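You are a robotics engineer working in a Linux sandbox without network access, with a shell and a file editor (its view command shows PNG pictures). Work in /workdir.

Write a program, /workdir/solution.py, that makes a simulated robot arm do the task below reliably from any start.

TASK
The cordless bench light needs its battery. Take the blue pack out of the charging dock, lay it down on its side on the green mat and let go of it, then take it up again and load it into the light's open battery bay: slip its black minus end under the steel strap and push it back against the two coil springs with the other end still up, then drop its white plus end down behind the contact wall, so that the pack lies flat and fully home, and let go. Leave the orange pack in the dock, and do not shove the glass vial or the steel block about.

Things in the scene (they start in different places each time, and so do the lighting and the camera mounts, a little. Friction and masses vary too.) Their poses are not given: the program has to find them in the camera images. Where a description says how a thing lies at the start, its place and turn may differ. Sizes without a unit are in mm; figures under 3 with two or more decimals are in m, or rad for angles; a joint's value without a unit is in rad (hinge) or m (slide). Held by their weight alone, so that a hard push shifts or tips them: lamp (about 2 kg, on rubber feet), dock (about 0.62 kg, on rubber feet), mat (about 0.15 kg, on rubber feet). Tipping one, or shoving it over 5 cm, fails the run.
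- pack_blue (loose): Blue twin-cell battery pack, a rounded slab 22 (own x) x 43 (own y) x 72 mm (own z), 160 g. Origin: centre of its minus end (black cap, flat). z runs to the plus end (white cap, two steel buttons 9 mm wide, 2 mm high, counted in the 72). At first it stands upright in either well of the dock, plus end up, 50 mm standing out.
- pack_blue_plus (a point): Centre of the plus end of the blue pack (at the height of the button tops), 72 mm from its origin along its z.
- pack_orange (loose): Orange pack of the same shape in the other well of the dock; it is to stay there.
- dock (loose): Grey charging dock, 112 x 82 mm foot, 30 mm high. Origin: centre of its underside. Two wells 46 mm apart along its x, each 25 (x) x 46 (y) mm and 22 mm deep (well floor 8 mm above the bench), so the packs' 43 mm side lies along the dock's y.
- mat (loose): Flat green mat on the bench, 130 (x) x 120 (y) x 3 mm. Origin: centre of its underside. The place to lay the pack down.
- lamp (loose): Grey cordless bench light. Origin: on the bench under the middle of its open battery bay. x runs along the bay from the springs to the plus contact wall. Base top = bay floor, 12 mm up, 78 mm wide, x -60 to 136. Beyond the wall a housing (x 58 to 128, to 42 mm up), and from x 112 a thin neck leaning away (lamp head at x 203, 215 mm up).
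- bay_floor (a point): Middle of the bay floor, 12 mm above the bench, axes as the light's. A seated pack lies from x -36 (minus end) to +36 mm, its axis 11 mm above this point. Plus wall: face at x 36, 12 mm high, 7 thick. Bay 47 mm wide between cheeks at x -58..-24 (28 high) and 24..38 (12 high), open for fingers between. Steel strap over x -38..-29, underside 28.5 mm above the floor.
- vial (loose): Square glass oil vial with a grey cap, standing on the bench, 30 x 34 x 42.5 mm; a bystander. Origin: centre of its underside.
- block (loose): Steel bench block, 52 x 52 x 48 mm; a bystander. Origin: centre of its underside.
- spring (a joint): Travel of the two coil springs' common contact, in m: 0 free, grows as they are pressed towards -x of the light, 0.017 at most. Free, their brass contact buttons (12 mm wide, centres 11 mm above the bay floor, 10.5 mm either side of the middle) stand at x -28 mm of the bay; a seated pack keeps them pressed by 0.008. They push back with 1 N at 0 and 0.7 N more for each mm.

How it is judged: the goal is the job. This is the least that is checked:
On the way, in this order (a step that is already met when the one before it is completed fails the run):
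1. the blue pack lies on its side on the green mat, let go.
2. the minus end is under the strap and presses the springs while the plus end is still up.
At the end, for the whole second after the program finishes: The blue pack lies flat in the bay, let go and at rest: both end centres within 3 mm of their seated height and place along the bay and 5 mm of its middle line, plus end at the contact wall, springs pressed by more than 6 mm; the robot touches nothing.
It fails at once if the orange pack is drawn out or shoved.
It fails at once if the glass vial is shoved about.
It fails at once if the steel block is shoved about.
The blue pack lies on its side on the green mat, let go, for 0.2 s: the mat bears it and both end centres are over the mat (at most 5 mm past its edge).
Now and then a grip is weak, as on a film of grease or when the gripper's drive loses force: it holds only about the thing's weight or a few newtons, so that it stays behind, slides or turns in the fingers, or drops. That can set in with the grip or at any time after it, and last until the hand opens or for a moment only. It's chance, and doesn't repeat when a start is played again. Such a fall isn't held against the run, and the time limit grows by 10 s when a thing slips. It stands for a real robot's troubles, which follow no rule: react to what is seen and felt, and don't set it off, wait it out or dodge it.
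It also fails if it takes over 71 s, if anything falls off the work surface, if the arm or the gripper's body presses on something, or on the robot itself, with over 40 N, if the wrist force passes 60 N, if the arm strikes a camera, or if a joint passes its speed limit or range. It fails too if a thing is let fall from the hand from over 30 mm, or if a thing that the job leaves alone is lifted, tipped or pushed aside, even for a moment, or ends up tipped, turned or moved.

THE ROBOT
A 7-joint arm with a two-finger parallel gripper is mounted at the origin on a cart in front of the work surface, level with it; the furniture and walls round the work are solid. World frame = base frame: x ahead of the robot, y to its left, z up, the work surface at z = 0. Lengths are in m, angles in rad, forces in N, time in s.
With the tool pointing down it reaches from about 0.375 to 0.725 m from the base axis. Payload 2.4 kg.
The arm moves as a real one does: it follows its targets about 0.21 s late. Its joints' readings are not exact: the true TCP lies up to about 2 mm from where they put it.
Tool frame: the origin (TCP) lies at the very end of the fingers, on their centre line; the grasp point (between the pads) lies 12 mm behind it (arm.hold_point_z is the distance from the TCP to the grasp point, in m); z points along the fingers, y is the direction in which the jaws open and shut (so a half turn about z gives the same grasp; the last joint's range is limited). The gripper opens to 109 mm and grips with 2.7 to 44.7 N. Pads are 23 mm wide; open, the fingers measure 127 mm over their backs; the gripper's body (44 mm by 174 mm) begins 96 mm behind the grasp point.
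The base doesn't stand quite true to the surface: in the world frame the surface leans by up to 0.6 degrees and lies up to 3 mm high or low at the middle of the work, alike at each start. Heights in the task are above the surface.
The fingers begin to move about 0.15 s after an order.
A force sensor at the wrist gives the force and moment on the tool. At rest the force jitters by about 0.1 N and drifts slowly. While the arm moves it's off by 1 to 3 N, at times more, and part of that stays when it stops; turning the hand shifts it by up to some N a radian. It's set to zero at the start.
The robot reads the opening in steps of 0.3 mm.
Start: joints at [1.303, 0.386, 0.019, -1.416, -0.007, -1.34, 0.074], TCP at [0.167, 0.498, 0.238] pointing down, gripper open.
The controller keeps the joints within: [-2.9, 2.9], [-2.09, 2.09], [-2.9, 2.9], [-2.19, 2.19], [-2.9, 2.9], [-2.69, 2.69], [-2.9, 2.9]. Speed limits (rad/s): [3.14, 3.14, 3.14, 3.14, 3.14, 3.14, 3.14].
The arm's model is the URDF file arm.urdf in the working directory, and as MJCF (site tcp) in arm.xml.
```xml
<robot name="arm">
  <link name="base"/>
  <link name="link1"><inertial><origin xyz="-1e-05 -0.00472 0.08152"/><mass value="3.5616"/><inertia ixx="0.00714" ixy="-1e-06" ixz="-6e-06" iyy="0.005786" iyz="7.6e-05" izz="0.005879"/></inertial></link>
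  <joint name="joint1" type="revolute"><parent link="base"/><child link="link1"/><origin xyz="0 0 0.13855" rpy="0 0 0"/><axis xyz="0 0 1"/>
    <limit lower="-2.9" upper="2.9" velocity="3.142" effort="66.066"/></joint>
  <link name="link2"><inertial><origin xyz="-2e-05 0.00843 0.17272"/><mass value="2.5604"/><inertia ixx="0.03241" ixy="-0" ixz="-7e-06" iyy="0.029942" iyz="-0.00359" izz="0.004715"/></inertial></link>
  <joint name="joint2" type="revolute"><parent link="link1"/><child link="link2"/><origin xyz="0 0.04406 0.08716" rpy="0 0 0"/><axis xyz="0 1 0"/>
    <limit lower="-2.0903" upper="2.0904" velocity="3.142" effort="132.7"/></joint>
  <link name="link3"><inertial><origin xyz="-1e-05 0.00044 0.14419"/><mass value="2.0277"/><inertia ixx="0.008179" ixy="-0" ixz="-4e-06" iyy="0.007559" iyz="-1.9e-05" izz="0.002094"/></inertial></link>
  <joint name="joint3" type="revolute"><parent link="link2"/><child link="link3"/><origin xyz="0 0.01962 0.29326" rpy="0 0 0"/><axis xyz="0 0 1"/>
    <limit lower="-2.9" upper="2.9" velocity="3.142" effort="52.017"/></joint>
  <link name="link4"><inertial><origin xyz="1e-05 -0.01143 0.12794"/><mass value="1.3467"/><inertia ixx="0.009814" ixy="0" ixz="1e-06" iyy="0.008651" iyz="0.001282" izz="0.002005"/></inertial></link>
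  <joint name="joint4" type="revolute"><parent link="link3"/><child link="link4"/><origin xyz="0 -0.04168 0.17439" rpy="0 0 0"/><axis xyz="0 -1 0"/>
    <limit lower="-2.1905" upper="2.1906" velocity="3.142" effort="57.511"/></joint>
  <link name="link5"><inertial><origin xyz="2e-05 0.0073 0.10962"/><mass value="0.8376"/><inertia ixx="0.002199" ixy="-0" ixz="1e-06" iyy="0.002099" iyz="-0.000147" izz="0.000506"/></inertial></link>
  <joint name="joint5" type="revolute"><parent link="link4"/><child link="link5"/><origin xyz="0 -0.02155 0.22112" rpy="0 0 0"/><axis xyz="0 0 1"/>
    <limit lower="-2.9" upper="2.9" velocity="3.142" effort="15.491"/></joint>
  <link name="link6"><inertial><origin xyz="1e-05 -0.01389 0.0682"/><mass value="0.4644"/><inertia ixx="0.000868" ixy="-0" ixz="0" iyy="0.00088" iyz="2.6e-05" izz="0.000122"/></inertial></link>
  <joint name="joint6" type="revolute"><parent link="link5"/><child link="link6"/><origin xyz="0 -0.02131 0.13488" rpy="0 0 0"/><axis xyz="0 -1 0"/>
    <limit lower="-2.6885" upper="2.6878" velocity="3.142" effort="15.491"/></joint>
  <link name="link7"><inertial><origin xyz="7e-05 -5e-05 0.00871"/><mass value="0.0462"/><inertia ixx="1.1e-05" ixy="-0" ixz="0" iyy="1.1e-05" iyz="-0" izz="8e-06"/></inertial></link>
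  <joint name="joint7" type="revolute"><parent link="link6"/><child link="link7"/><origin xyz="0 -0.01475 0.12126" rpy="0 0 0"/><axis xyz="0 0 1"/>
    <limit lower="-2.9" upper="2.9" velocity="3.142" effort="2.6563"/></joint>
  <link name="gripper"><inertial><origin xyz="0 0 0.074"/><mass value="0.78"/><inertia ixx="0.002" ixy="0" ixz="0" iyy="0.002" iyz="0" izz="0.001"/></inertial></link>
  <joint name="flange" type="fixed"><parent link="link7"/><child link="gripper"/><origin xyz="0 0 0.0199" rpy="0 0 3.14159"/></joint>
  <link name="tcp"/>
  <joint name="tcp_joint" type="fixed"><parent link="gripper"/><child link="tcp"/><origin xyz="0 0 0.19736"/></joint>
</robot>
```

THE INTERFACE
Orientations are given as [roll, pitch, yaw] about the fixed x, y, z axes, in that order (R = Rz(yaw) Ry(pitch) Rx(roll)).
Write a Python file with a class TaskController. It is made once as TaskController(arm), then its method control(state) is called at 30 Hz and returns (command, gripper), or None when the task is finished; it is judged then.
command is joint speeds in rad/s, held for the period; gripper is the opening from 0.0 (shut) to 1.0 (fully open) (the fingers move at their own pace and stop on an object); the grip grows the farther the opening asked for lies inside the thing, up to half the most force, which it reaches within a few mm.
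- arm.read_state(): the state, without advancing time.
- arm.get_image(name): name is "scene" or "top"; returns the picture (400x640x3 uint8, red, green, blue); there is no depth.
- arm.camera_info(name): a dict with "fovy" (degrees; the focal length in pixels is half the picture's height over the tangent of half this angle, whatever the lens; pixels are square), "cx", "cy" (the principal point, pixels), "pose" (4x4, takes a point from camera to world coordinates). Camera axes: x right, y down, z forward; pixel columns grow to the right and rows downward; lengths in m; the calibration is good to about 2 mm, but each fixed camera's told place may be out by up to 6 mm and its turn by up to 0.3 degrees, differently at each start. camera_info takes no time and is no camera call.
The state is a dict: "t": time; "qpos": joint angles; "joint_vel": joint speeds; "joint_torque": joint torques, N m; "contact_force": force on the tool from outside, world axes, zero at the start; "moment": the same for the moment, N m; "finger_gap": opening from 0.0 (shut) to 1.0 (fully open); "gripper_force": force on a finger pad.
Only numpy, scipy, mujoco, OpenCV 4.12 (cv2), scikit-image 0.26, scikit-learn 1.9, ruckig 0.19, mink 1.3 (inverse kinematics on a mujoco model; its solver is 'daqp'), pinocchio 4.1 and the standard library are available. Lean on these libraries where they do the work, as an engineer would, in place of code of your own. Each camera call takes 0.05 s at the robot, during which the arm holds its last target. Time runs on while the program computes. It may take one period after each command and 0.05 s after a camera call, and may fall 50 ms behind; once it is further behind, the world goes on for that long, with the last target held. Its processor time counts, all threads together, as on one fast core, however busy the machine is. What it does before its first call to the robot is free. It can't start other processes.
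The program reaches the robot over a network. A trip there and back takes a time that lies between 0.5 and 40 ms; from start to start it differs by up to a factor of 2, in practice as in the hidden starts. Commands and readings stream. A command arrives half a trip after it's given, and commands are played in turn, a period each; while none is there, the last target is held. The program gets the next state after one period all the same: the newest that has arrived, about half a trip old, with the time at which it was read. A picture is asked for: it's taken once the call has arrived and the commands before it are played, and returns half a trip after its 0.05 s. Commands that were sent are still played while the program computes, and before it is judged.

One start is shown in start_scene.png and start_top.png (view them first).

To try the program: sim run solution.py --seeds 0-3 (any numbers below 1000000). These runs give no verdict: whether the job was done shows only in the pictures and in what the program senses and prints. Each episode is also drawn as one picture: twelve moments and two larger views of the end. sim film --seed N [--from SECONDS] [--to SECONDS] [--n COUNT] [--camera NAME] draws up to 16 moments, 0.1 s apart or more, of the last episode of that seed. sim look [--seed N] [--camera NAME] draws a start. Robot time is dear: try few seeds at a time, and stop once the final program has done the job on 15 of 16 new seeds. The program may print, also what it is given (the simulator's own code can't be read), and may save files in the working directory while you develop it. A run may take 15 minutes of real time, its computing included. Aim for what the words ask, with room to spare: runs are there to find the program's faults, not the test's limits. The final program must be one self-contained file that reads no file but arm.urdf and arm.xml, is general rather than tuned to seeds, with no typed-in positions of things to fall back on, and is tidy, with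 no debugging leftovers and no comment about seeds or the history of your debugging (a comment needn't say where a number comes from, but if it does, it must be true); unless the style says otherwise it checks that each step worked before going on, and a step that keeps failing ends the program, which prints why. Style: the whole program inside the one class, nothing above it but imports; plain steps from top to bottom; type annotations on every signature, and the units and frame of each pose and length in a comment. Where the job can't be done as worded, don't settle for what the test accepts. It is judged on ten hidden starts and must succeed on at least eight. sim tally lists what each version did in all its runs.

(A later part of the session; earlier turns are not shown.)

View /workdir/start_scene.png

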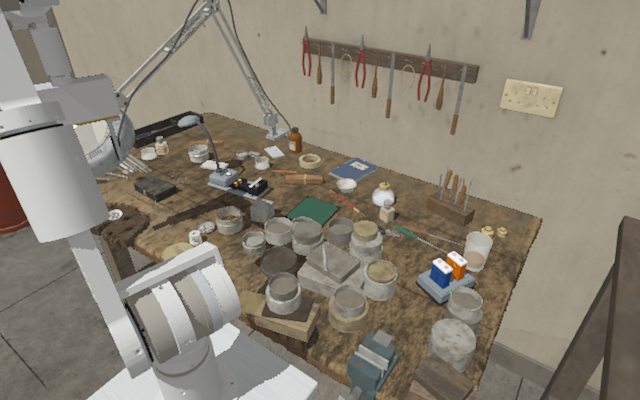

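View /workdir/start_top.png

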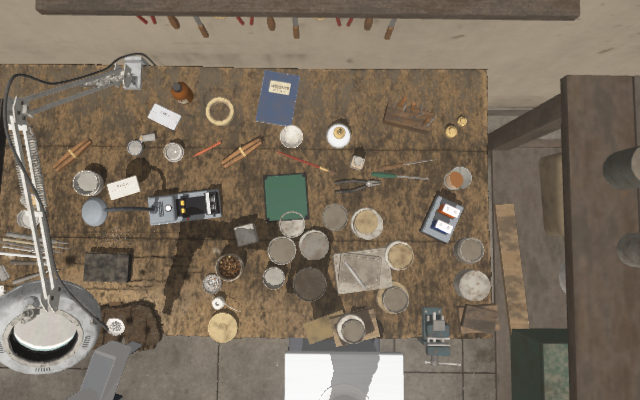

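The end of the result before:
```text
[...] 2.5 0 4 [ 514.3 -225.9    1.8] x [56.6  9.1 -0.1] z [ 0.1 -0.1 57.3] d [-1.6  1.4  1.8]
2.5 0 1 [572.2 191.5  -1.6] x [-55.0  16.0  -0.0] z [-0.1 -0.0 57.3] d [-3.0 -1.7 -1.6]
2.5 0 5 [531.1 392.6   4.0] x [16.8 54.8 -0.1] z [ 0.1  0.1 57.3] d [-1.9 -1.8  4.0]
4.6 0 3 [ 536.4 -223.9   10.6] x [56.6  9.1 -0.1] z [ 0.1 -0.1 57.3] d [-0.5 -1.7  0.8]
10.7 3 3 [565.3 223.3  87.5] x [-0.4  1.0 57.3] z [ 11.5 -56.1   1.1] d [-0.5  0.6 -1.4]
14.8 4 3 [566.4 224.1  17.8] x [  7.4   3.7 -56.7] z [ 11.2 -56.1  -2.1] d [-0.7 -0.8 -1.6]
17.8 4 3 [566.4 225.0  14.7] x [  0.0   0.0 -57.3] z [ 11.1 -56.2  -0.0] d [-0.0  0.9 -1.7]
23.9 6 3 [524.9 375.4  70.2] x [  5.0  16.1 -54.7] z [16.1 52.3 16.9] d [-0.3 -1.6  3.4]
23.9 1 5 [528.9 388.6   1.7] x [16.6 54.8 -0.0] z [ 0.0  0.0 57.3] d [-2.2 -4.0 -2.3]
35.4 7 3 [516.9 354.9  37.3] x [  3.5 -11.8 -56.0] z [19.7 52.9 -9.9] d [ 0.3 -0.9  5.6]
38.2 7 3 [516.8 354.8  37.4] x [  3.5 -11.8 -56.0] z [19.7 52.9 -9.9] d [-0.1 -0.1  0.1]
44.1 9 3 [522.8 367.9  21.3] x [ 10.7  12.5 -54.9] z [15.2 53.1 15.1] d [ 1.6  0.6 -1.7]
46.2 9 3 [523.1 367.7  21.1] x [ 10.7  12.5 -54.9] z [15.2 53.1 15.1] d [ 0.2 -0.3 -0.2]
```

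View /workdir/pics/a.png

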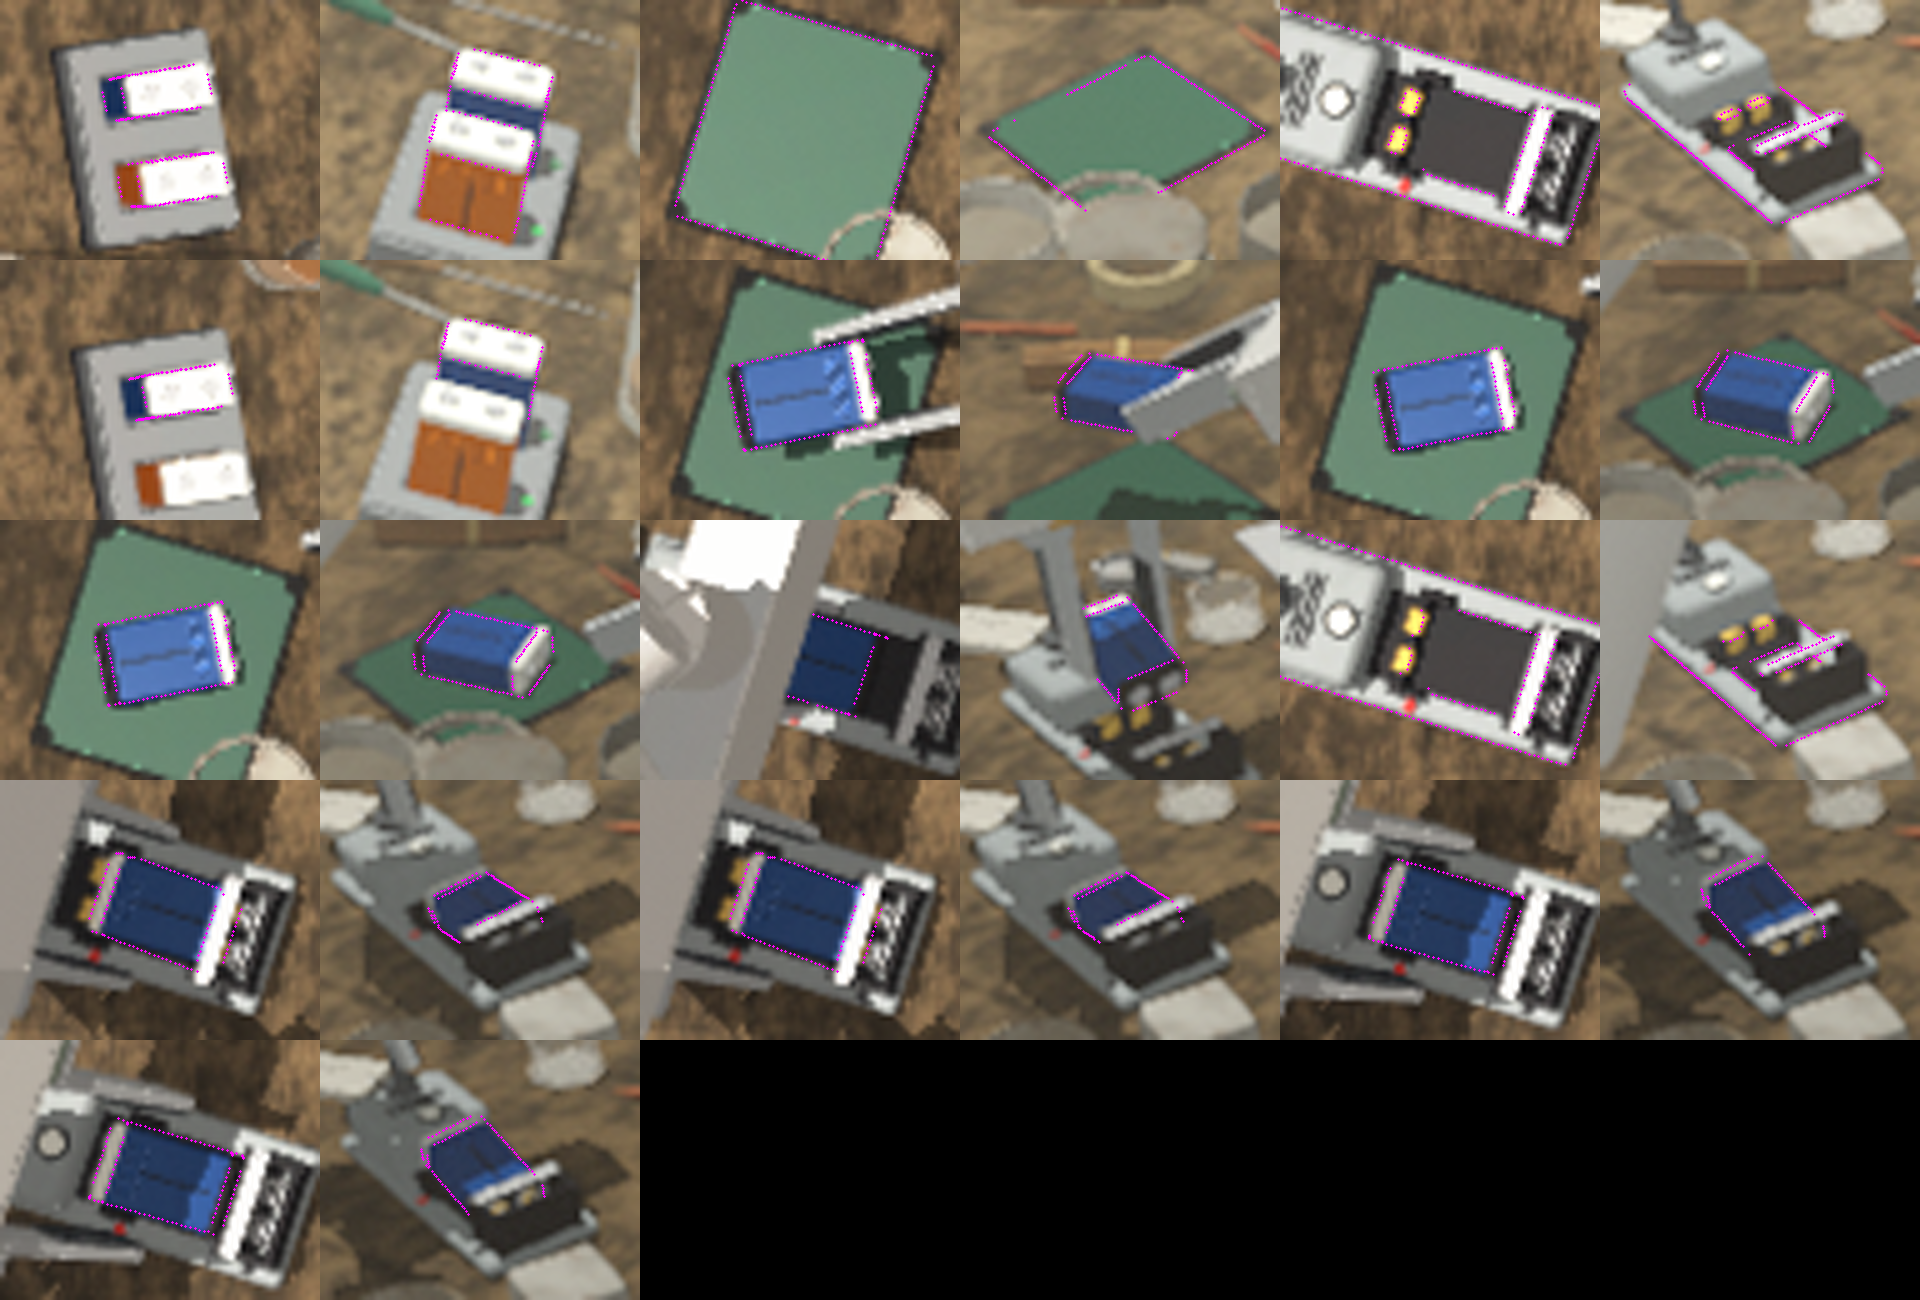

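```bash
cd /workdir; python dev/rl.py 0 t 5.4 8.4 3;  python dev/rl.py 0 t 11.8 13.9 2; python dev/rl.py 0 t 18.9 21 3; python dev/rl.py 0 t 24.8 34.5 2
```

```text
5.44 ['_pick:153'] [ 538.0 -226.4   82.0] e [  0.0   2.8 -15.4] F [ 1.0 -1.7 -0.9] M [ -0.4 -43.4   2.8] 68.9 0.0
5.54 ['_pick:153'] [ 538.0 -226.5   76.0] e [  0.1   2.7 -11.9] F [ 1.2 -1.6 -0.8] M [  1.7 -43.6   2.6] 68.9 0.0
5.64 ['_settle:769'] [ 537.9 -226.5   70.8] e [ 0.1  2.7 -6.7] F [ 0.7 -1.6 -1.4] M [  0.6 -43.9   0.8] 68.9 0.0
5.74 ['_settle:769'] [ 537.8 -226.5   67.8] e [ 0.2  2.7 -3.7] F [ 1.5 -1.8 -1.0] M [  1.0 -43.7   2.6] 68.9 0.0
5.84 ['_settle:769'] [ 537.9 -226.5   66.5] e [ 0.2  2.7 -2.4] F [ 1.4 -1.7 -1.3] M [  2.1 -42.6   2.2] 68.9 0.0
5.94 ['_settle:769'] [ 537.9 -226.5   66.0] e [ 0.1  2.7 -1.9] F [ 1.3 -1.5 -1.2] M [  1.2 -42.5   2.6] 68.9 0.0
6.04 ['_settle:769'] [ 537.9 -226.5   65.8] e [ 0.1  2.7 -1.7] F [ 1.3 -1.6 -1.1] M [  1.3 -43.8   2.9] 68.9 0.0
6.14 ['_settle:771'] [ 537.9 -226.5   65.6] e [ 0.2  2.7 -1.6] F [ 1.2 -1.5 -1.1] M [  1.0 -42.8   2.4] 68.9 0.0
6.24 ['_settle:771'] [ 537.6 -226.2   65.1] e [ 0.4  2.4 -1.0] F [ 1.0 -1.5 -1.2] M [  0.4 -43.4   2.4] 68.9 0.0
6.34 ['_pick:159'] [ 537.5 -225.7   64.6] e [ 0.6  1.9 -0.5] F [ 1.2 -1.7 -1.2] M [  1.3 -43.3   1.6] 68.9 0.0
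6.44 ['_pick:159'] [ 537.5 -225.1   64.2] e [ 0.5  1.4 -0.1] F [ 1.1 -1.5 -1.3] M [  0.8 -44.0   2.5] 68.9 0.0
6.54 ['_pick:159'] [ 537.6 -224.8   64.0] e [0.4 1.1 0.0] F [ 1.1 -1.6 -1.1] M [ -0.3 -43.7   2.4] 68.6 0.0
6.64 ['_pick:159'] [ 537.6 -224.7   64.0] e [0.4 0.9 0.1] F [ 1.3 -1.6 -1.1] M [  0.8 -43.4   2.8] 64.7 0.0
6.74 ['_pick:159'] [ 537.6 -224.6   63.9] e [0.4 0.8 0.1] F [ 1.2 -1.5 -1.2] M [ -0.2 -43.6   2.6] 59.7 0.0
6.84 ['_pick:159'] [ 537.7 -224.6   63.9] e [0.4 0.8 0.2] F [ 1.1 -1.5 -1.2] M [  0.7 -43.5   1.9] 54.9 0.0
6.94 ['_pick:159'] [ 537.7 -224.6   63.9] e [0.4 0.8 0.2] F [ 1.2 -1.5 -1.2] M [  0.4 -42.6   2.2] 49.8 0.0
7.04 ['_pick:159'] [ 537.7 -224.5   63.9] e [0.4 0.7 0.2] F [ 1.5 -1.8 -0.9] M [  7.3 -39.0  -3.1] 44.7 0.5
7.14 ['_pick:159'] [ 537.7 -224.3   63.9] e [0.4 0.5 0.2] F [ 0.8 -1.7 -1.0] M [ -4.5 -33.6   4.7] 43.0 22.3
7.24 ['_set_gap:765'] [ 537.6 -224.3   63.9] e [0.4 0.5 0.2] F [ 1.2 -1.0 -0.6] M [  6.7 -35.4  -1.7] 43.0 22.3
7.34 ['_set_gap:765'] [ 537.7 -224.3   63.9] e [0.4 0.5 0.2] F [ 1.0 -1.4 -0.8] M [  2.6 -35.2   0.5] 43.0 22.3
7.44 ['_set_gap:765'] [ 537.7 -224.3   63.9] e [0.4 0.5 0.2] F [ 0.9 -1.3 -0.8] M [  2.8 -35.2   0.7] 43.0 22.3
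7.54 ['_pick:169'] [ 537.7 -224.3   63.9] e [0.4 0.5 1.5] F [ 1.1 -1.1 -0.7] M [  3.4 -33.7   0.1] 43.0 22.3
7.64 ['_pick:169'] [ 537.7 -224.3   63.9] e [0.4 0.5 8.2] F [ 1.1 -1.3 -0.7] M [  1.9 -35.1   0.0] 43.0 22.3
7.74 ['_pick:169'] [ 537.0 -223.9   64.1] e [ 1.0  0.1 15.9] F [ 1.1 -1.1 -3.5] M [  7.0 -69.4   0.7] 43.0 22.3
7.84 ['_pick:169'] [ 536.2 -223.5   67.3] e [ 1.8 -0.3 20.8] F [ 1.5 -1.4 -3.6] M [  5.7 -73.2   1.9] 43.0 22.3
7.94 ['_pick:169'] [ 536.7 -223.8   75.0] e [ 1.4  0.0 21.1] F [ 0.9 -1.3 -2.8] M [  3.3 -66.5   2.9] 43.0 22.3
8.04 ['_pick:169'] [ 537.2 -224.0   83.7] e [ 0.8  0.2 20.3] F [ 1.0 -1.3 -3.4] M [  5.3 -66.6   1.2] 43.0 22.3
8.14 ['_pick:169'] [ 537.6 -224.2   92.3] e [ 0.5  0.4 16.4] F [ 0.6 -1.8 -3.0] M [  4.6 -65.2   2.1] 43.0 22.3
8.24 ['_pick:171'] [ 537.8 -224.2  100.1] e [0.3 0.5 9.0] F [ 1.2 -1.6 -2.5] M [  3.1 -62.9   2.2] 43.0 22.3
8.34 ['_pick:171'] [ 537.9 -224.2  105.0] e [0.1 0.5 4.1] F [ 0.9 -1.9 -2.2] M [  3.9 -63.3   2.7] 43.0 22.3
11.83 ['_set_down:193'] [575.9 174.0  39.4] e [ -0.2   0.5 -19.2] F [-1.4 -1.2  0.0] M [-83.1 -13.0   3.9] 43.0 22.3
11.90 ['_set_down:193'] [575.9 174.0  33.0] e [ -0.2   0.6 -13.5] F [-0.5 -1.1 -0.1] M [-84.7 -13.3   3.5] 43.0 22.3
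11.97 ['_set_down:194'] [575.7 173.9  27.7] e [-0.1  0.6 -8.2] F [-0.8 -0.9 -0.6] M [-86.4 -14.9   4.1] 43.0 22.3
12.03 ['_set_down:194'] [575.7 173.9  24.1] e [-0.0  0.7 -4.6] F [-1.1 -1.3 -0.6] M [-86.0 -13.6   4.5] 43.0 22.3
12.10 ['_set_down:194'] [575.7 173.8  22.0] e [-0.0  0.7 -2.5] F [-1.0 -0.8 -0.3] M [-84.4 -13.9   5.3] 43.0 22.3
12.17 ['_set_down:194'] [575.8 173.8  20.8] e [-0.1  0.8 -1.4] F [-1.0 -0.8 -0.2] M [-81.9 -13.8   5.0] 43.0 22.3
12.23 ['_set_down:195'] [575.8 173.7  20.2] e [-0.1  0.8 -0.8] F [-1.0 -0.6  0.1] M [-83.7 -12.8   4.7] 43.0 22.3
12.30 ['_set_down:195'] [575.8 173.7  19.8] e [-0.1  0.8 -1.0] F [-1.2 -0.6  0.0] M [-83.0 -13.5   4.0] 43.0 22.3
12.37 ['_set_down:195'] [575.8 173.7  19.6] e [-0.1  0.8 -1.4] F [-1.0 -0.6  0.1] M [-80.9 -13.7   4.2] 43.0 22.3
12.43 ['_set_down:195'] [575.8 173.7  19.3] e [-0.1  0.8 -1.8] F [-1.2 -0.6  0.3] M [-81.9 -13.9   5.5] 43.0 22.3
12.50 ['_set_down:195'] [575.7 173.8  18.9] e [-0.1  0.8 -2.1] F [-0.9 -1.0  1.1] M [-69.9  -8.3   6.4] 43.0 22.3
12.57 ['_let_go:245'] [575.7 173.9  18.7] e [-0.0 -0.1  0.1] F [-0.8 -1.9  2.6] M [-47.8  -3.5   7.3] 43.0 22.3
12.63 ['_let_go:245'] [575.7 173.9  18.7] e [-0.0 -0.0  0.2] F [-1.1 -1.7  3.1] M [-36.0   0.4  11.5] 43.0 22.3
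12.70 ['_let_go:246'] [575.7 173.9  18.7] e [-0.0 -0.0  0.2] F [-1.1 -1.5  2.6] M [-38.2   1.3  13.3] 43.0 22.3
12.77 ['_let_go:246'] [575.7 173.9  18.7] e [-0.0 -0.0  0.1] F [-1.2 -1.4  2.5] M [-39.7   2.0  13.0] 43.0 22.3
12.83 ['_let_go:246'] [575.7 173.9  18.7] e [-0.0 -0.1  0.1] F [-1.3 -1.3  2.5] M [-41.6   2.4  13.8] 43.0 22.3
12.90 ['_let_go:246'] [575.7 173.9  18.7] e [-0.0 -0.0  0.1] F [-1.3 -1.1  2.4] M [-42.8   2.0  14.9] 43.0 22.3
12.97 ['_let_go:246'] [575.7 173.9  18.7] e [-0.0 -0.0  0.1] F [-1.4 -1.3  2.4] M [-42.6   3.8  17.0] 43.0 22.3
13.03 ['_let_go:246'] [575.7 173.9  18.7] e [-0.0 -0.0  0.1] F [-1.4 -1.2  2.3] M [-43.5   4.6  19.3] 43.0 22.3
13.10 ['_let_go:246'] [576.0 174.0  18.6] e [-0.3 -0.2  0.2] F [-0.9 -0.8  1.9] M [-49.7  -6.0   4.4] 44.1 0.0
13.17 ['_let_go:246'] [576.0 174.8  18.9] e [-0.3 -1.0 -0.1] F [-1.0 -0.9  2.1] M [-49.8  -6.1   4.4] 48.3 0.0
13.23 ['_set_gap:765'] [575.9 176.2  19.4] e [-0.2 -2.3 -0.6] F [-0.6 -0.0  2.8] M [-36.8  -7.6  -0.9] 53.1 0.0
13.30 ['_set_gap:765'] [575.7 176.6  19.2] e [ 0.1 -2.8 -0.4] F [-0.7 -0.8  1.7] M [-46.8  -5.2   2.4] 58.2 0.0
13.37 ['_set_gap:765'] [575.4 176.9  19.0] e [ 0.3 -3.0 -0.2] F [-1.2 -0.8  1.8] M [-49.0  -6.4   5.1] 63.2 0.0
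13.43 ['_set_gap:765'] [575.3 177.0  18.9] e [ 0.4 -3.2 -0.0] F [-1.5 -0.6  1.8] M [-50.6  -5.9   5.3] 65.9 0.0
13.50 ['_set_gap:765'] [575.4 176.3  18.8] e [ 0.3 -2.5  0.1] F [-1.4 -0.6  1.9] M [-47.4  -5.3   5.7] 66.8 0.0
13.57 ['_let_go:247'] [575.7 175.2  18.6] e [ 0.1 -1.7  0.5] F [-1.2 -0.6  1.7] M [-48.4  -6.5   3.0] 66.8 0.0
13.63 ['_let_go:247'] [575.9 174.2  18.5] e [ 0.4 -2.9  2.1] F [-1.2 -0.8  1.7] M [-49.3  -6.3   4.3] 67.1 0.0
13.70 ['_let_go:247'] [576.0 173.3  18.4] e [ 1.3 -7.6  6.2] F [-1.0 -0.8  1.8] M [-48.4  -6.5   4.4] 67.1 0.0
13.77 ['_let_go:247'] [575.5 172.4  18.6] e [  3.7 -15.5  12.3] F [-1.0 -0.7  2.2] M [-49.6  -7.8   2.5] 67.1 0.0
13.83 ['_let_go:247'] [574.9 170.7  19.8] e [  6.4 -24.3  18.6] F [-1.7 -0.3  1.6] M [-45.2  -5.5   3.7] 67.1 0.0
13.90 ['_let_go:247'] [575.8 165.7  23.0] e [  7.7 -30.0  23.1] F [-1.8 -0.7  1.5] M [-49.6  -6.4   4.9] 67.1 0.0
18.98 ['_settle:769'] [573.3 189.0  13.2] e [ 0.2  0.1 -3.0] F [ 0.4 -4.2 -0.9] M [-33.0  -3.6  -3.5] 68.9 0.0
19.08 ['_settle:769'] [573.5 188.9  11.4] e [ 0.1  0.2 -1.1] F [ 0.1 -4.1 -0.9] M [-33.8  -4.2  -4.4] 68.9 0.0
19.18 ['_settle:769'] [573.6 188.7  10.7] e [-0.1  0.4 -0.4] F [ 0.1 -4.1 -0.4] M [-32.1  -3.6  -3.3] 68.9 0.0
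19.28 ['_settle:769'] [573.7 188.6  10.4] e [-0.1  0.5 -0.1] F [ 0.1 -4.0 -0.6] M [-32.0  -3.6  -3.5] 68.9 0.0
19.38 ['_settle:771'] [573.7 188.5  10.2] e [-0.2  0.5  0.0] F [ 0.2 -3.9 -0.6] M [-32.8  -3.8  -2.8] 68.9 0.0
19.48 ['_settle:771'] [573.7 188.5  10.2] e [-0.2  0.6  0.1] F [ 0.2 -3.9 -0.8] M [-31.9  -3.7  -3.0] 68.9 0.0
19.58 ['_settle:771'] [573.7 188.5  10.1] e [-0.1  0.6  0.1] F [ 0.4 -3.9 -0.6] M [-32.3  -4.4  -3.4] 68.9 0.0
19.68 ['_pick:159'] [573.7 188.5  10.1] e [-0.1  0.6  0.1] F [ 0.3 -3.9 -0.6] M [-32.1  -4.0  -3.0] 68.9 0.0
19.78 ['_pick:159'] [573.7 188.5  10.1] e [-0.1  0.6  0.2] F [ 0.5 -3.8 -0.5] M [-31.5  -5.2  -3.2] 68.9 0.0
19.88 ['_pick:159'] [573.7 188.5  10.1] e [-0.1  0.6  0.2] F [ 0.3 -3.9 -0.5] M [-32.2  -3.8  -3.3] 67.4 0.0
19.98 ['_pick:159'] [573.7 188.5  10.1] e [-0.1  0.6  0.2] F [ 0.2 -4.0 -0.6] M [-32.3  -4.7  -4.1] 62.9 0.0
20.08 ['_pick:159'] [573.7 188.5  10.1] e [-0.1  0.6  0.2] F [ 0.2 -3.9 -0.6] M [-31.3  -4.2  -3.4] 58.2 0.0
20.18 ['_pick:159'] [573.6 188.5  10.1] e [-0.1  0.6  0.2] F [ 0.4 -3.9 -0.6] M [-32.3  -3.7  -3.0] 53.1 0.0
20.28 ['_pick:159'] [573.6 188.5  10.1] e [-0.1  0.5  0.2] F [ 0.2 -4.1 -0.5] M [-33.4  -4.2  -3.3] 48.0 0.0
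20.38 ['_pick:159'] [572.1 188.5  10.1] e [1.5 0.6 0.2] F [-1.1 -4.5 -0.7] M [-42.6  15.4   3.7] 43.2 0.4
20.48 ['_set_gap:765'] [572.1 188.5  10.1] e [1.5 0.5 0.2] F [-0.5 -4.5  0.0] M [-37.3  16.6   3.6] 43.0 22.3
20.58 ['_set_gap:765'] [572.1 188.5  10.1] e [1.5 0.6 0.2] F [-0.5 -4.4  0.0] M [-36.8  15.2   4.0] 43.0 22.3
20.68 ['_set_gap:765'] [572.1 188.5  10.1] e [1.5 0.6 0.2] F [-0.4 -4.6  0.1] M [-37.4  15.6   2.9] 43.0 22.3
20.78 ['_pick:169'] [572.1 188.5  10.1] e [1.5 0.6 0.2] F [-0.5 -4.6 -0.0] M [-38.5  16.0   2.7] 43.0 22.3
20.88 ['_pick:169'] [572.1 188.5  10.1] e [1.5 0.6 3.2] F [-0.5 -4.6  0.1] M [-37.4  15.5   3.6] 43.0 22.3
20.98 ['_pick:169'] [572.1 188.5  10.1] e [ 1.5  0.6 10.8] F [ 0.0 -4.5 -0.3] M [-35.8   2.7   2.5] 43.0 22.3
24.82 ['_load:211'] [-12.6  17.9  18.0] e [ -1.4   0.4 -12.8] F [ 0.2  0.3 -2.5] M [ 1.8 -0.0 -0.0] 43.0 22.3
24.89 ['_load:211'] [-13.2  13.2  18.0] e [-0.8  0.3 -8.2] F [ 0.3  0.2 -2.2] M [2.0 1.0 0.0] 43.0 22.3
24.96 ['_settle:769'] [-13.8   9.7  17.9] e [-0.3  0.2 -4.7] F [ 0.3  0.3 -2.1] M [ 1.0  1.6 -0.0] 43.0 22.3
25.02 ['_settle:769'] [-14.0   7.6  18.0] e [-0.0  0.1 -2.5] F [-0.1 -0.2 -2.2] M [ 0.2  0.9 -0.0] 43.0 22.3
25.09 ['_settle:769'] [-14.0   6.4  18.0] e [ 0.0  0.2 -1.4] F [ 0.2  0.1 -2.1] M [0.8 0.4 0.1] 43.0 22.3
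25.16 ['_settle:769'] [-14.0   5.7  18.0] e [ 0.0  0.2 -0.7] F [-0.2  0.0 -1.7] M [ 1.9 -0.1  0.1] 43.0 22.3
25.23 ['_settle:769'] [-14.0   5.4  18.0] e [ 0.0  0.2 -0.4] F [-0.0 -0.1 -1.8] M [ 1.0  1.1 -0.1] 43.0 22.3
25.29 ['_settle:769'] [-14.0   5.2  18.0] e [ 0.0  0.2 -0.2] F [ 0.1  0.0 -1.6] M [ 1.0  0.1 -0.3] 43.0 22.3
25.36 ['_settle:769'] [-14.1   5.1  18.0] e [ 0.1  0.2 -0.1] F [ 0.1  0.1 -1.8] M [ 2.2  1.0 -0.1] 43.0 22.3
25.43 ['_settle:771'] [-14.1   5.0  18.0] e [0.1 0.2 0.0] F [ 0.1  0.1 -1.9] M [ 0.9  0.5 -0.1] 43.0 22.3
25.49 ['_settle:771'] [-14.1   4.9  18.0] e [0.1 0.1 0.1] F [ 0.3 -0.0 -1.7] M [ 0.9  0.4 -0.2] 43.0 22.3
25.56 ['_settle:771'] [-14.1   4.9  18.0] e [0.1 0.1 0.1] F [ 0.1  0.2 -1.8] M [1.0 1.0 0.1] 43.0 22.3
25.62 ['_settle:771'] [-14.1   4.9  18.0] e [0.1 0.1 0.1] F [-0.0  0.1 -1.7] M [ 1.5  0.8 -0.2] 43.0 22.3
25.69 ['_load:213'] [-14.2   4.9  18.0] e [ 0.1  0.1 -0.1] F [ 0.1  0.2 -1.6] M [1.6 0.5 0.1] 43.0 22.3
25.76 ['_load:213'] [-14.2   4.8  18.0] e [ 0.2  0.1 -0.4] F [ 0.1  0.1 -1.6] M [1.6 1.4 0.2] 43.0 22.3
25.82 ['_load:213'] [-14.2   4.8  18.0] e [ 0.1  0.1 -0.6] F [-0.0  0.2 -1.7] M [1.5 1.1 0.2] 43.0 22.3
25.89 ['_load:213'] [-14.2   4.6  18.0] e [ 0.2  0.1 -0.8] F [ 0.2  0.1 -1.6] M [ 1.6  0.1 -0.2] 43.0 22.3
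25.96 ['_load:213'] [-14.2   4.3  18.0] e [ 0.2  0.1 -0.9] F [-0.1  0.1 -1.5] M [0.7 1.1 0.0] 43.0 22.3
26.02 ['_load:213'] [-14.2   4.1  18.0] e [ 0.2  0.1 -0.9] F [ 0.0  0.2 -1.5] M [1.7 0.9 0.2] 43.0 22.3
26.09 ['_load:213'] [-14.2   3.7  18.0] e [ 0.2  0.1 -0.9] F [-0.1  0.1 -1.5] M [1.9 0.9 0.3] 43.0 22.3
26.16 ['_load:213'] [-14.1   3.4  18.0] e [ 0.1  0.0 -0.9] F [-0.1 -0.1 -1.8] M [1.6 1.0 1.4] 43.0 22.3
26.23 ['_load:213'] [-14.1   3.1  18.0] e [ 0.1  0.0 -1.0] F [-0.0  0.2 -1.5] M [ 1.0  1.2 -0.3] 43.0 22.3
26.29 ['_load:213'] [-14.1   2.8  18.0] e [ 0.1  0.0 -1.0] F [ 0.1  0.1 -1.8] M [0.8 1.3 0.5] 43.0 22.3
26.36 ['_load:213'] [-14.1   2.4  18.0] e [ 0.1  0.0 -1.0] F [-0.2  0.1 -1.7] M [1.5 0.3 0.3] 43.0 22.3
26.43 ['_load:213'] [-14.1   2.1  18.0] e [ 0.1  0.0 -1.0] F [-0.2  0.0 -1.8] M [ 1.5  1.7 -0.1] 43.0 22.3
26.49 ['_load:213'] [-14.1   1.8  18.0] e [ 0.1  0.0 -1.0] F [ 0.0  0.1 -1.5] M [ 2.1  1.7 -0.2] 43.0 22.3
26.56 ['_load:213'] [-14.1   1.4  18.0] e [ 0.1  0.0 -1.0] F [ 0.2  0.2 -1.7] M [1.8 1.0 0.1] 43.0 22.3
26.62 ['_load:213'] [-14.1   1.1  18.0] e [ 0.1  0.0 -1.0] F [-0.1  0.2 -1.6] M [2.3 1.6 0.4] 43.0 22.3
26.69 ['_load:213'] [-14.1   0.8  18.0] e [ 0.1  0.0 -1.0] F [ 0.1  0.2 -1.7] M [ 1.5  0.6 -0.9] 43.0 22.3
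26.76 ['_load:213'] [-14.1   0.4  18.0] e [ 0.1  0.0 -1.0] F [-0.3  0.1 -1.9] M [0.8 1.3 0.3] 43.0 22.3
26.82 ['_load:213'] [-14.1   0.1  18.0] e [ 0.1  0.0 -1.0] F [-0.3  0.3 -1.7] M [ 1.3  3.1 -0.4] 43.0 22.3
26.89 ['_load:213'] [-14.1  -0.2  18.0] e [ 0.1  0.0 -1.0] F [ 0.0  0.2 -1.7] M [ 2.4  1.6 -0.3] 43.0 22.3
26.96 ['_load:213'] [-14.1  -0.6  18.0] e [ 0.1  0.0 -1.0] F [-0.2  0.1 -1.5] M [1.3 2.4 0.1] 43.0 22.3
27.02 ['_load:213'] [-14.1  -0.9  18.0] e [ 0.1 -0.1 -0.9] F [-0.2  0.1 -1.7] M [ 1.0  0.9 -0.2] 43.0 22.3
27.09 ['_load:213'] [-14.0  -1.2  18.0] e [ 0.0 -0.1 -1.1] F [-0.1  0.1 -0.7] M [5.7 4.2 0.3] 43.0 22.3
27.16 ['_load:218'] [-14.0   0.0  18.0] e [0.0 0.0 0.1] F [-0.4  0.3  0.3] M [ 8.2 13.6  0.3] 43.0 22.3
27.23 ['_load:218'] [-14.0  -0.0  18.0] e [0.0 0.0 1.0] F [-0.3  0.4  0.8] M [10.4 16.5 -0.4] 43.0 22.3
27.29 ['_load:218'] [-14.0  -0.0  18.0] e [0.0 0.0 1.5] F [-0.3  0.3  0.7] M [10.6 16.7 -0.5] 43.0 22.3
27.36 ['_load:219'] [-14.0  -0.0  18.0] e [0.0 0.0 1.5] F [-0.3  0.3  0.7] M [10.4 16.7 -0.2] 43.0 22.3
27.43 ['_load:219'] [-14.0  -0.0  18.0] e [-0.2 -0.0  1.3] F [ 0.3 -0.0  0.7] M [ 3.1  4.7 -0.3] 43.0 22.3
27.49 ['_load:219'] [-14.1  -0.0  18.0] e [-0.9 -0.0  0.7] F [ 0.5 -0.2  0.7] M [ 1.1  0.1 -0.5] 43.0 22.3
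27.56 ['_load:219'] [-14.2   0.1  17.9] e [-1.6 -0.1  0.0] F [ 0.6  0.1 -1.2] M [ 1.5 -7.1 -0.2] 43.0 22.3
27.62 ['_load:219'] [-16.0   0.3  17.3] e [-0.3 -0.1 -0.1] F [ 0.1  0.2 -1.3] M [ 1.5 -2.3  0.4] 43.0 22.3
27.69 ['_load:219'] [-17.7   0.3  16.6] e [1.1 0.2 0.3] F [ 0.0  0.1 -2.3] M [ 1.5 -1.3 -0.1] 43.0 22.3
27.76 ['_settle:769'] [-17.6   0.3  16.1] e [0.9 1.4 0.6] F [ 0.2  0.3 -1.6] M [ 0.3 -0.6  0.7] 43.0 22.3
27.82 ['_settle:769'] [-17.4   0.4  15.8] e [0.7 1.9 0.7] F [-0.1  0.1 -1.7] M [ 0.5 -0.9  0.2] 43.0 22.3
27.89 ['_settle:769'] [-17.3   0.5  15.5] e [0.4 1.2 0.7] F [-0.0 -0.0 -1.9] M [ 0.8 -4.8  0.2] 43.0 22.3
27.96 ['_settle:769'] [-16.9   0.8  15.3] e [-0.0  0.3  0.6] F [-0.1  0.0 -2.0] M [ 1.2 -3.5  0.1] 43.0 22.3
28.02 ['_settle:769'] [-16.3   1.0  15.2] e [-0.7 -0.7  0.4] F [ 0.2 -0.1 -1.7] M [ 1.1 -3.8  0.7] 43.0 22.3
28.09 ['_settle:769'] [-15.6   1.1  15.1] e [-1.4 -1.8  0.3] F [ 0.1 -0.2 -1.9] M [ 0.5 -3.9 -0.0] 43.0 22.3
28.16 ['_settle:769'] [-15.1   1.1  15.1] e [-1.8 -2.4  0.3] F [ 0.5  0.4 -2.0] M [ 7.4 -8.5  0.0] 43.0 22.3
28.23 ['_settle:771'] [-15.7   1.2  15.0] e [-1.3 -1.8  0.2] F [ 0.0  0.3 -1.8] M [ 1.3 -3.5  0.0] 43.0 22.3
28.29 ['_settle:771'] [-16.1   1.3  15.0] e [-0.9 -1.3  0.2] F [ 0.1  0.3 -1.8] M [ 0.7 -4.5 -0.2] 43.0 22.3
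28.36 ['_settle:771'] [-16.4   1.4  15.0] e [-0.6 -0.9  0.1] F [ 0.2  0.2 -1.7] M [ 1.7 -4.1 -0.6] 43.0 22.3
28.43 ['_settle:771'] [-16.7   1.5  15.0] e [-0.3 -0.6  0.0] F [-0.0  0.3 -1.6] M [ 1.2 -4.2 -0.1] 43.0 22.3
28.49 ['_load:224'] [-17.2   1.5  15.0] e [-0.2  0.1 -0.0] F [-0.1  0.1 -2.1] M [ 0.7 -4.7 -0.1] 43.0 22.3
28.56 ['_load:224'] [-17.7   1.6  15.0] e [-0.4  0.8 -0.1] F [-0.2  0.1 -2.0] M [ 0.1 -5.0  0.3] 43.0 22.3
28.62 ['_load:224'] [-18.1   1.6  14.9] e [-0.8  1.2 -0.2] F [ 0.1  0.0 -2.1] M [ 0.1 -4.6 -0.2] 43.0 22.3
28.69 ['_load:224'] [-18.6   1.6  14.9] e [-1.2  1.6 -0.3] F [ 0.2  0.1 -1.9] M [ 1.6 -5.8 -0.7] 43.0 22.3
28.76 ['_load:224'] [-19.0   1.7  14.9] e [-1.5  1.9 -0.4] F [ 0.2  0.1 -1.8] M [ 2.8 -4.8 -1.2] 43.0 22.3
28.82 ['_load:224'] [-19.4   1.7  14.8] e [-2.0  2.0 -0.4] F [ 0.1  0.7 -2.0] M [10.0 -7.6 -2.3] 43.0 22.3
28.89 ['_load:224'] [-19.7   1.8  14.8] e [-2.5  2.0 -0.5] F [ 0.5  0.7 -1.7] M [ 16.5 -11.9  -3.7] 43.0 22.3
28.96 ['_load:224'] [-20.6   1.5  14.6] e [-2.4  1.9 -0.3] F [ 0.7  0.7 -1.6] M [ 14.3 -10.1  -2.3] 43.0 22.3
29.02 ['_load:224'] [-21.8   1.2  14.5] e [-2.1  1.8  0.1] F [ 0.8  0.6 -1.5] M [12.0 -9.3 -1.3] 43.0 22.3
29.09 ['_load:224'] [-22.4   1.0  14.4] e [-2.3  1.8  0.3] F [ 1.5  0.4 -1.3] M [ 12.1 -30.8  -3.0] 43.0 22.3
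29.16 ['_load:224'] [-23.0   0.8  14.4] e [-2.5  1.8  0.5] F [ 1.6 -0.1 -0.9] M [  9.9 -37.4  -2.4] 43.0 22.3
29.23 ['_load:224'] [-23.8   0.6  14.2] e [-2.5  1.7  0.7] F [ 1.8  0.2 -0.9] M [  3.5 -45.2  -2.8] 43.0 22.3
29.29 ['_load:224'] [-24.6   0.4  14.1] e [-2.6  1.7  0.9] F [ 2.5  0.1 -0.5] M [ -0.3 -55.4  -0.9] 43.0 22.3
29.36 ['_load:224'] [-25.4   0.4  14.1] e [-2.6  1.6  0.9] F [ 3.0 -0.1 -0.9] M [ -3.5 -67.8  -0.2] 43.0 22.3
29.43 ['_load:224'] [-26.1   0.5  14.0] e [-2.7  1.6  0.7] F [ 3.7 -0.4 -1.6] M [ -9.6 -82.8   1.3] 43.0 22.3
29.49 ['_load:224'] [-26.9   0.7  13.9] e [-2.7  1.5  0.6] F [ 4.4 -0.2 -1.9] M [ -8.0 -91.6   0.9] 43.0 22.3
29.56 ['_load:224'] [-27.6   0.9  13.8] e [-2.8  1.4  0.3] F [ 4.7 -0.2 -2.1] M [  -7.5 -101.1    0.6] 43.0 22.3
29.62 ['_load:224'] [-28.4   1.1  13.7] e [-2.9  1.4  0.1] F [ 5.3 -0.0 -2.3] M [  -8.6 -112.0    0.5] 43.0 22.3
29.69 ['_load:224'] [-29.1   1.3  13.7] e [-3.0  1.3 -0.1] F [ 5.4 -0.3 -2.3] M [  -8.0 -121.0    0.9] 43.0 22.3
29.76 ['_load:224'] [-29.6   1.4  13.6] e [-3.2  1.3 -0.2] F [ 6.1 -0.3 -1.9] M [  -9.0 -129.2    0.3] 43.0 22.3
29.82 ['_load:224'] [-30.2   1.5  13.5] e [-3.5  1.3 -0.3] F [ 6.5 -0.4 -1.9] M [  -9.9 -136.9    0.6] 43.0 22.3
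29.89 ['_load:224'] [-30.7   1.5  13.5] e [-3.8  1.3 -0.3] F [ 6.7 -0.5 -2.0] M [ -10.5 -143.4    1.2] 43.0 22.3
29.96 ['_load:224'] [-31.2   1.5  13.4] e [-4.1  1.2 -0.4] F [ 7.1 -0.5 -2.0] M [ -11.5 -150.5    0.6] 43.0 22.3
30.02 ['_load:224'] [-31.7   1.6  13.4] e [-4.5  1.2 -0.5] F [ 7.2 -0.4 -1.7] M [ -12.9 -156.0    1.6] 43.0 22.3
30.09 ['_load:224'] [-32.2   1.6  13.3] e [-4.8  1.2 -0.5] F [ 7.4 -0.7 -1.8] M [ -15.0 -166.0    1.5] 43.0 22.3
30.16 ['_load:224'] [-32.7   1.6  13.2] e [-5.0  1.2 -0.6] F [ 7.8 -0.7 -1.9] M [ -16.6 -172.5    2.3] 43.0 22.3
30.23 ['_load:224'] [-33.2   1.7  13.2] e [-4.7  1.1 -0.6] F [ 8.2 -0.8 -2.0] M [ -17.0 -178.8    2.0] 43.0 22.3
30.29 ['_load:225'] [-33.6   1.7  13.1] e [-4.2  1.1 -0.6] F [ 8.6 -0.9 -2.0] M [ -19.6 -185.1    2.7] 43.0 22.3
30.36 ['_load:225'] [-34.0   1.7  13.1] e [-3.9  1.1 -0.6] F [ 8.4 -0.9 -1.9] M [ -18.0 -188.6    2.3] 43.0 22.3
30.43 ['_load:225'] [-34.2   1.8  13.1] e [-3.7  1.1 -0.6] F [ 8.8 -1.0 -2.1] M [ -19.9 -193.2    2.1] 43.0 22.3
30.49 ['_load:225'] [-34.3   1.8  13.0] e [-3.6  1.1 -0.6] F [ 8.9 -1.0 -1.9] M [ -20.4 -193.3    2.7] 43.0 22.3
30.56 ['_load:230'] [-34.4   1.7  13.0] e [-3.5  1.1 -0.6] F [ 8.8 -0.9 -2.0] M [ -20.9 -195.6    3.0] 43.0 22.3
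30.62 ['_load:230'] [-34.4   1.8  13.0] e [-3.4  1.1 -0.8] F [ 8.8 -1.0 -2.0] M [ -21.4 -196.0    1.9] 43.0 22.3
30.69 ['_load:230'] [-34.5   1.8  13.0] e [-3.2  1.1 -1.4] F [ 9.0 -0.9 -1.7] M [ -20.8 -197.3    3.1] 43.0 22.3
30.76 ['_load:230'] [-35.3   2.3  12.8] e [-2.2  0.9 -2.5] F [ 9.2 -0.6 -2.4] M [ -17.5 -203.9    2.9] 43.0 22.3
30.82 ['_load:230'] [-35.5   3.7  12.5] e [-2.0  0.9 -4.4] F [ 9.1  0.2 -1.7] M [   5.4 -204.4   -3.4] 43.0 22.3
30.89 ['_load:230'] [-35.5   4.0  11.9] e [-2.0  0.9 -5.1] F [ 8.7  0.4 -2.1] M [   3.3 -203.5   -2.4] 43.0 22.3
30.96 ['_load:230'] [-35.6   4.0  11.1] e [-1.9  0.9 -5.3] F [ 8.5  0.5 -1.6] M [   2.8 -201.6   -3.7] 43.0 22.3
31.02 ['_load:230'] [-35.7   3.9  10.1] e [-1.9  0.9 -5.3] F [ 8.8  0.2 -2.3] M [   4.7 -201.3   -4.3] 43.0 22.3
31.09 ['_load:230'] [-35.8   3.8   9.0] e [-1.8  0.9 -5.3] F [ 8.5  0.3 -1.8] M [   6.0 -196.9   -6.0] 43.0 22.3
31.16 ['_load:230'] [-36.0   3.8   7.9] e [-1.8  0.9 -5.3] F [ 8.7  0.5 -1.8] M [   5.8 -195.2   -5.9] 43.0 22.3
31.23 ['_load:230'] [-36.1   3.7   6.8] e [-1.7  0.9 -5.2] F [ 8.7 -0.1 -1.7] M [   4.6 -193.6   -6.6] 43.0 22.3
31.29 ['_load:230'] [-36.2   3.6   5.7] e [-1.6  0.9 -5.1] F [ 8.9  0.7 -2.3] M [   5.7 -192.5   -6.7] 43.0 22.3
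31.36 ['_load:230'] [-36.4   3.6   4.5] e [-1.5  1.0 -4.8] F [ 8.2  0.6 -1.8] M [   5.6 -191.6   -6.6] 43.0 22.3
31.43 ['_load:230'] [-36.5   3.5   3.4] e [-1.6  1.0 -4.2] F [ 7.7  0.5 -1.5] M [   6.2 -187.0   -7.4] 43.0 22.3
31.49 ['_load:231'] [-36.6   3.5   2.4] e [-1.6  1.1 -3.5] F [ 7.9  0.6 -0.8] M [   3.5 -181.6   -6.4] 43.0 22.3
31.56 ['_load:231'] [-36.7   3.5   1.7] e [-1.6  1.1 -3.0] F [ 8.0  0.2 -1.1] M [   3.3 -180.7   -5.8] 43.0 22.3
31.62 ['_load:231'] [-36.8   3.5   1.2] e [-1.6  1.1 -2.7] F [ 8.0  0.3 -1.2] M [   3.3 -184.2   -6.1] 43.0 22.3
31.69 ['_load:231'] [-36.8   3.5   0.9] e [-1.6  1.1 -2.6] F [ 8.1  0.4 -1.7] M [   3.3 -187.1   -5.9] 43.0 22.3
31.76 ['_load:231'] [-36.9   3.5   0.8] e [-1.5  1.2 -2.5] F [ 8.1  0.3 -1.7] M [   3.7 -188.7   -5.4] 43.0 22.3
31.82 ['_load:232'] [-36.9   3.5   0.7] e [-1.5  1.2 -2.7] F [ 8.1  0.0 -2.0] M [   3.4 -190.2   -5.1] 43.0 22.3
31.89 ['_load:232'] [-36.9   3.5   0.7] e [-1.5  1.2 -3.0] F [ 8.0  0.2 -2.0] M [   4.3 -190.2   -5.2] 43.0 22.3
31.96 ['_load:232'] [-36.9   3.5   0.6] e [-1.5  1.2 -3.3] F [ 8.0  0.3 -1.8] M [   5.3 -189.5   -6.5] 43.0 22.3
32.02 ['_load:232'] [-37.0   3.5   0.6] e [-1.5  1.2 -3.6] F [ 8.0  0.4 -1.2] M [   6.8 -183.5   -6.6] 43.0 22.3
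32.09 ['_load:232'] [-37.0   3.4   0.6] e [-1.4  1.2 -3.9] F [ 8.0  0.4 -0.8] M [   8.7 -179.9   -8.7] 43.0 22.3
32.16 ['_load:232'] [-37.0   3.4   0.6] e [-1.4  1.2 -4.1] F [8.1 0.6 0.1] M [  12.4 -174.3   -9.9] 43.0 22.3
32.23 ['_load:232'] [-37.1   3.3   0.6] e [-1.3  1.2 -4.3] F [ 8.0  0.5 -0.2] M [   8.3 -176.5   -7.8] 43.0 22.3
32.29 ['_load:232'] [-37.2   3.1   0.6] e [-1.3  1.2 -4.5] F [ 8.1  0.3 -0.3] M [   8.7 -177.1   -8.1] 43.0 22.3
32.36 ['_load:232'] [-37.1   2.9   0.6] e [-1.3  1.3 -4.6] F [ 8.1  0.4 -0.3] M [   9.7 -176.3   -7.3] 43.0 22.3
32.42 ['_load:232'] [-37.0   2.6   0.6] e [-1.4  1.3 -4.7] F [ 8.0  0.5 -0.2] M [   9.3 -175.5   -7.3] 43.0 22.3
32.49 ['_load:232'] [-37.0   2.3   0.6] e [-1.5  1.4 -4.7] F [ 8.2  0.5 -0.2] M [  10.0 -173.3   -7.9] 43.0 22.3
32.56 ['_load:233'] [-36.9   2.1   0.6] e [-1.5  1.4 -4.4] F [ 8.0  0.6 -0.3] M [  10.1 -172.8   -7.8] 43.0 22.3
32.62 ['_load:233'] [-36.8   1.8   0.6] e [-1.3  1.4 -3.7] F [ 7.8  0.6 -0.4] M [  11.4 -171.2   -9.7] 43.0 22.3
32.69 ['_load:233'] [-36.8   1.7   0.6] e [-1.0  1.5 -2.9] F [ 7.7  0.6 -0.2] M [   9.9 -170.4   -8.1] 43.0 22.3
32.76 ['_load:233'] [-36.8   1.6   0.6] e [-0.6  1.5 -2.3] F [ 7.8  0.4 -0.1] M [   8.5 -170.6   -6.8] 43.0 22.3
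32.83 ['_load:233'] [-36.8   1.5   0.6] e [-0.3  1.5 -1.6] F [ 7.6  0.3 -0.2] M [   8.9 -170.2   -7.7] 43.0 22.3
32.89 ['_load:233'] [-36.5   1.6   0.6] e [-0.2  1.5 -1.1] F [ 7.5  0.2 -1.6] M [   4.3 -180.4   -6.6] 43.0 22.3
32.96 ['_load:233'] [-36.3   1.7   0.6] e [-0.0  1.5 -0.6] F [ 7.4  0.0 -3.1] M [   1.1 -190.9   -4.6] 43.0 22.3
33.02 ['_load:233'] [-36.1   1.8   0.6] e [ 0.1  1.5 -0.2] F [ 7.5  0.0 -4.1] M [  -3.1 -199.8   -2.9] 43.0 22.3
33.09 ['_load:233'] [-36.0   2.1   0.5] e [ 0.1  1.5 -0.4] F [ 7.4  0.1 -3.9] M [  -1.0 -196.6   -2.8] 43.0 22.3
33.16 ['_let_go:245'] [-35.8   2.6   0.5] e [-0.1  1.5 -0.9] F [ 7.4 -0.1 -3.9] M [   0.4 -193.7   -3.5] 43.0 22.3
33.23 ['_let_go:245'] [-35.6   3.1   0.5] e [-0.3  1.5 -1.3] F [ 7.2 -0.1 -3.9] M [   0.2 -191.7   -4.3] 43.0 22.3
33.29 ['_let_go:246'] [-35.6   3.3   0.5] e [-0.4  1.5 -1.5] F [ 7.1  0.2 -3.8] M [   1.6 -190.0   -3.0] 43.0 22.3
33.36 ['_let_go:246'] [-35.5   3.4   0.5] e [-0.4  1.5 -1.7] F [ 6.9  0.0 -3.9] M [   1.5 -190.0   -3.4] 43.0 22.3
33.42 ['_let_go:246'] [-35.5   3.5   0.5] e [-0.5  1.5 -1.8] F [ 7.0  0.1 -3.8] M [   2.0 -188.5   -4.3] 43.0 22.3
33.49 ['_let_go:246'] [-35.5   3.6   0.5] e [-0.5  1.5 -1.8] F [ 7.1  0.2 -3.9] M [   1.3 -188.7   -4.0] 43.0 22.3
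33.56 ['_let_go:246'] [-35.5   3.6   0.5] e [-0.5  1.5 -1.8] F [ 6.9  0.0 -3.9] M [   0.6 -189.6   -3.5] 43.0 22.3
33.62 ['_let_go:246'] [-36.4   4.1   0.3] e [ 0.5  1.5 -2.2] F [ 7.0  0.1 -1.7] M [  2.2 -74.8  -0.6] 43.2 0.0
33.69 ['_let_go:246'] [-41.2   5.9  -0.3] e [ 5.2  3.1 -3.7] F [-0.1  1.3  1.0] M [ 32.5  -4.5 -15.5] 46.2 0.9
33.76 ['_let_go:246'] [-41.5   5.3  -0.2] e [ 5.5  5.1 -3.0] F [-0.2 -0.5 -0.8] M [ -2.8 -19.0   0.9] 50.7 0.0
33.83 ['_set_gap:765'] [-42.1   4.5  -0.2] e [ 6.1  5.9 -2.2] F [-0.1 -0.5 -0.4] M [  0.5 -20.5  -0.5] 55.5 0.0
33.89 ['_set_gap:765'] [-42.0   3.8  -0.3] e [ 5.9  5.7 -1.6] F [-0.3 -0.0 -0.3] M [  1.1 -20.6   0.1] 60.5 0.0
33.96 ['_set_gap:765'] [-41.3   3.4  -0.2] e [ 5.3  5.3 -1.2] F [-0.4 -0.2 -0.3] M [ -1.0 -19.0   1.4] 65.0 0.0
34.02 ['_set_gap:765'] [-40.6   3.1  -0.2] e [ 4.6  4.7 -0.9] F [-0.5  0.1 -0.2] M [ -0.5 -18.8  -0.4] 66.5 0.0
34.09 ['_let_go:247'] [-39.9   3.0  -0.2] e [ 3.9  4.1 -0.7] F [-0.2 -0.0 -0.4] M [ -0.0 -19.9   0.3] 66.8 0.0
34.16 ['_let_go:247'] [-39.2   2.8  -0.2] e [3.2 3.4 0.7] F [-0.3  0.1 -0.4] M [ -0.2 -19.4   0.6] 67.1 0.0
34.23 ['_let_go:247'] [-38.6   2.8  -0.2] e [2.6 2.7 5.5] F [-0.4 -0.1 -0.7] M [  1.1 -19.0   0.0] 67.1 0.0
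34.29 ['_let_go:247'] [-37.8   3.0  -0.1] e [ 1.8  2.2 14.4] F [-0.0 -0.1 -0.8] M [ -1.3 -21.7   0.4] 67.1 0.0
34.36 ['_let_go:247'] [-37.7   4.0  -0.2] e [ 1.7  1.2 25.8] F [-0.0 -0.3 -0.8] M [ -0.4 -19.5   0.0] 67.1 0.0
34.42 ['_let_go:247'] [-37.9   7.1  -0.4] e [ 1.8  0.1 36.1] F [-0.8  0.4 -1.8] M [  0.2 -20.5   0.2] 67.1 0.0
34.49 ['_let_go:247'] [-37.8  14.6  -0.4] e [ 1.8  0.2 41.9] F [-0.4 -0.5 -1.1] M [ -2.8 -18.5   0.3] 67.1 0.0
```

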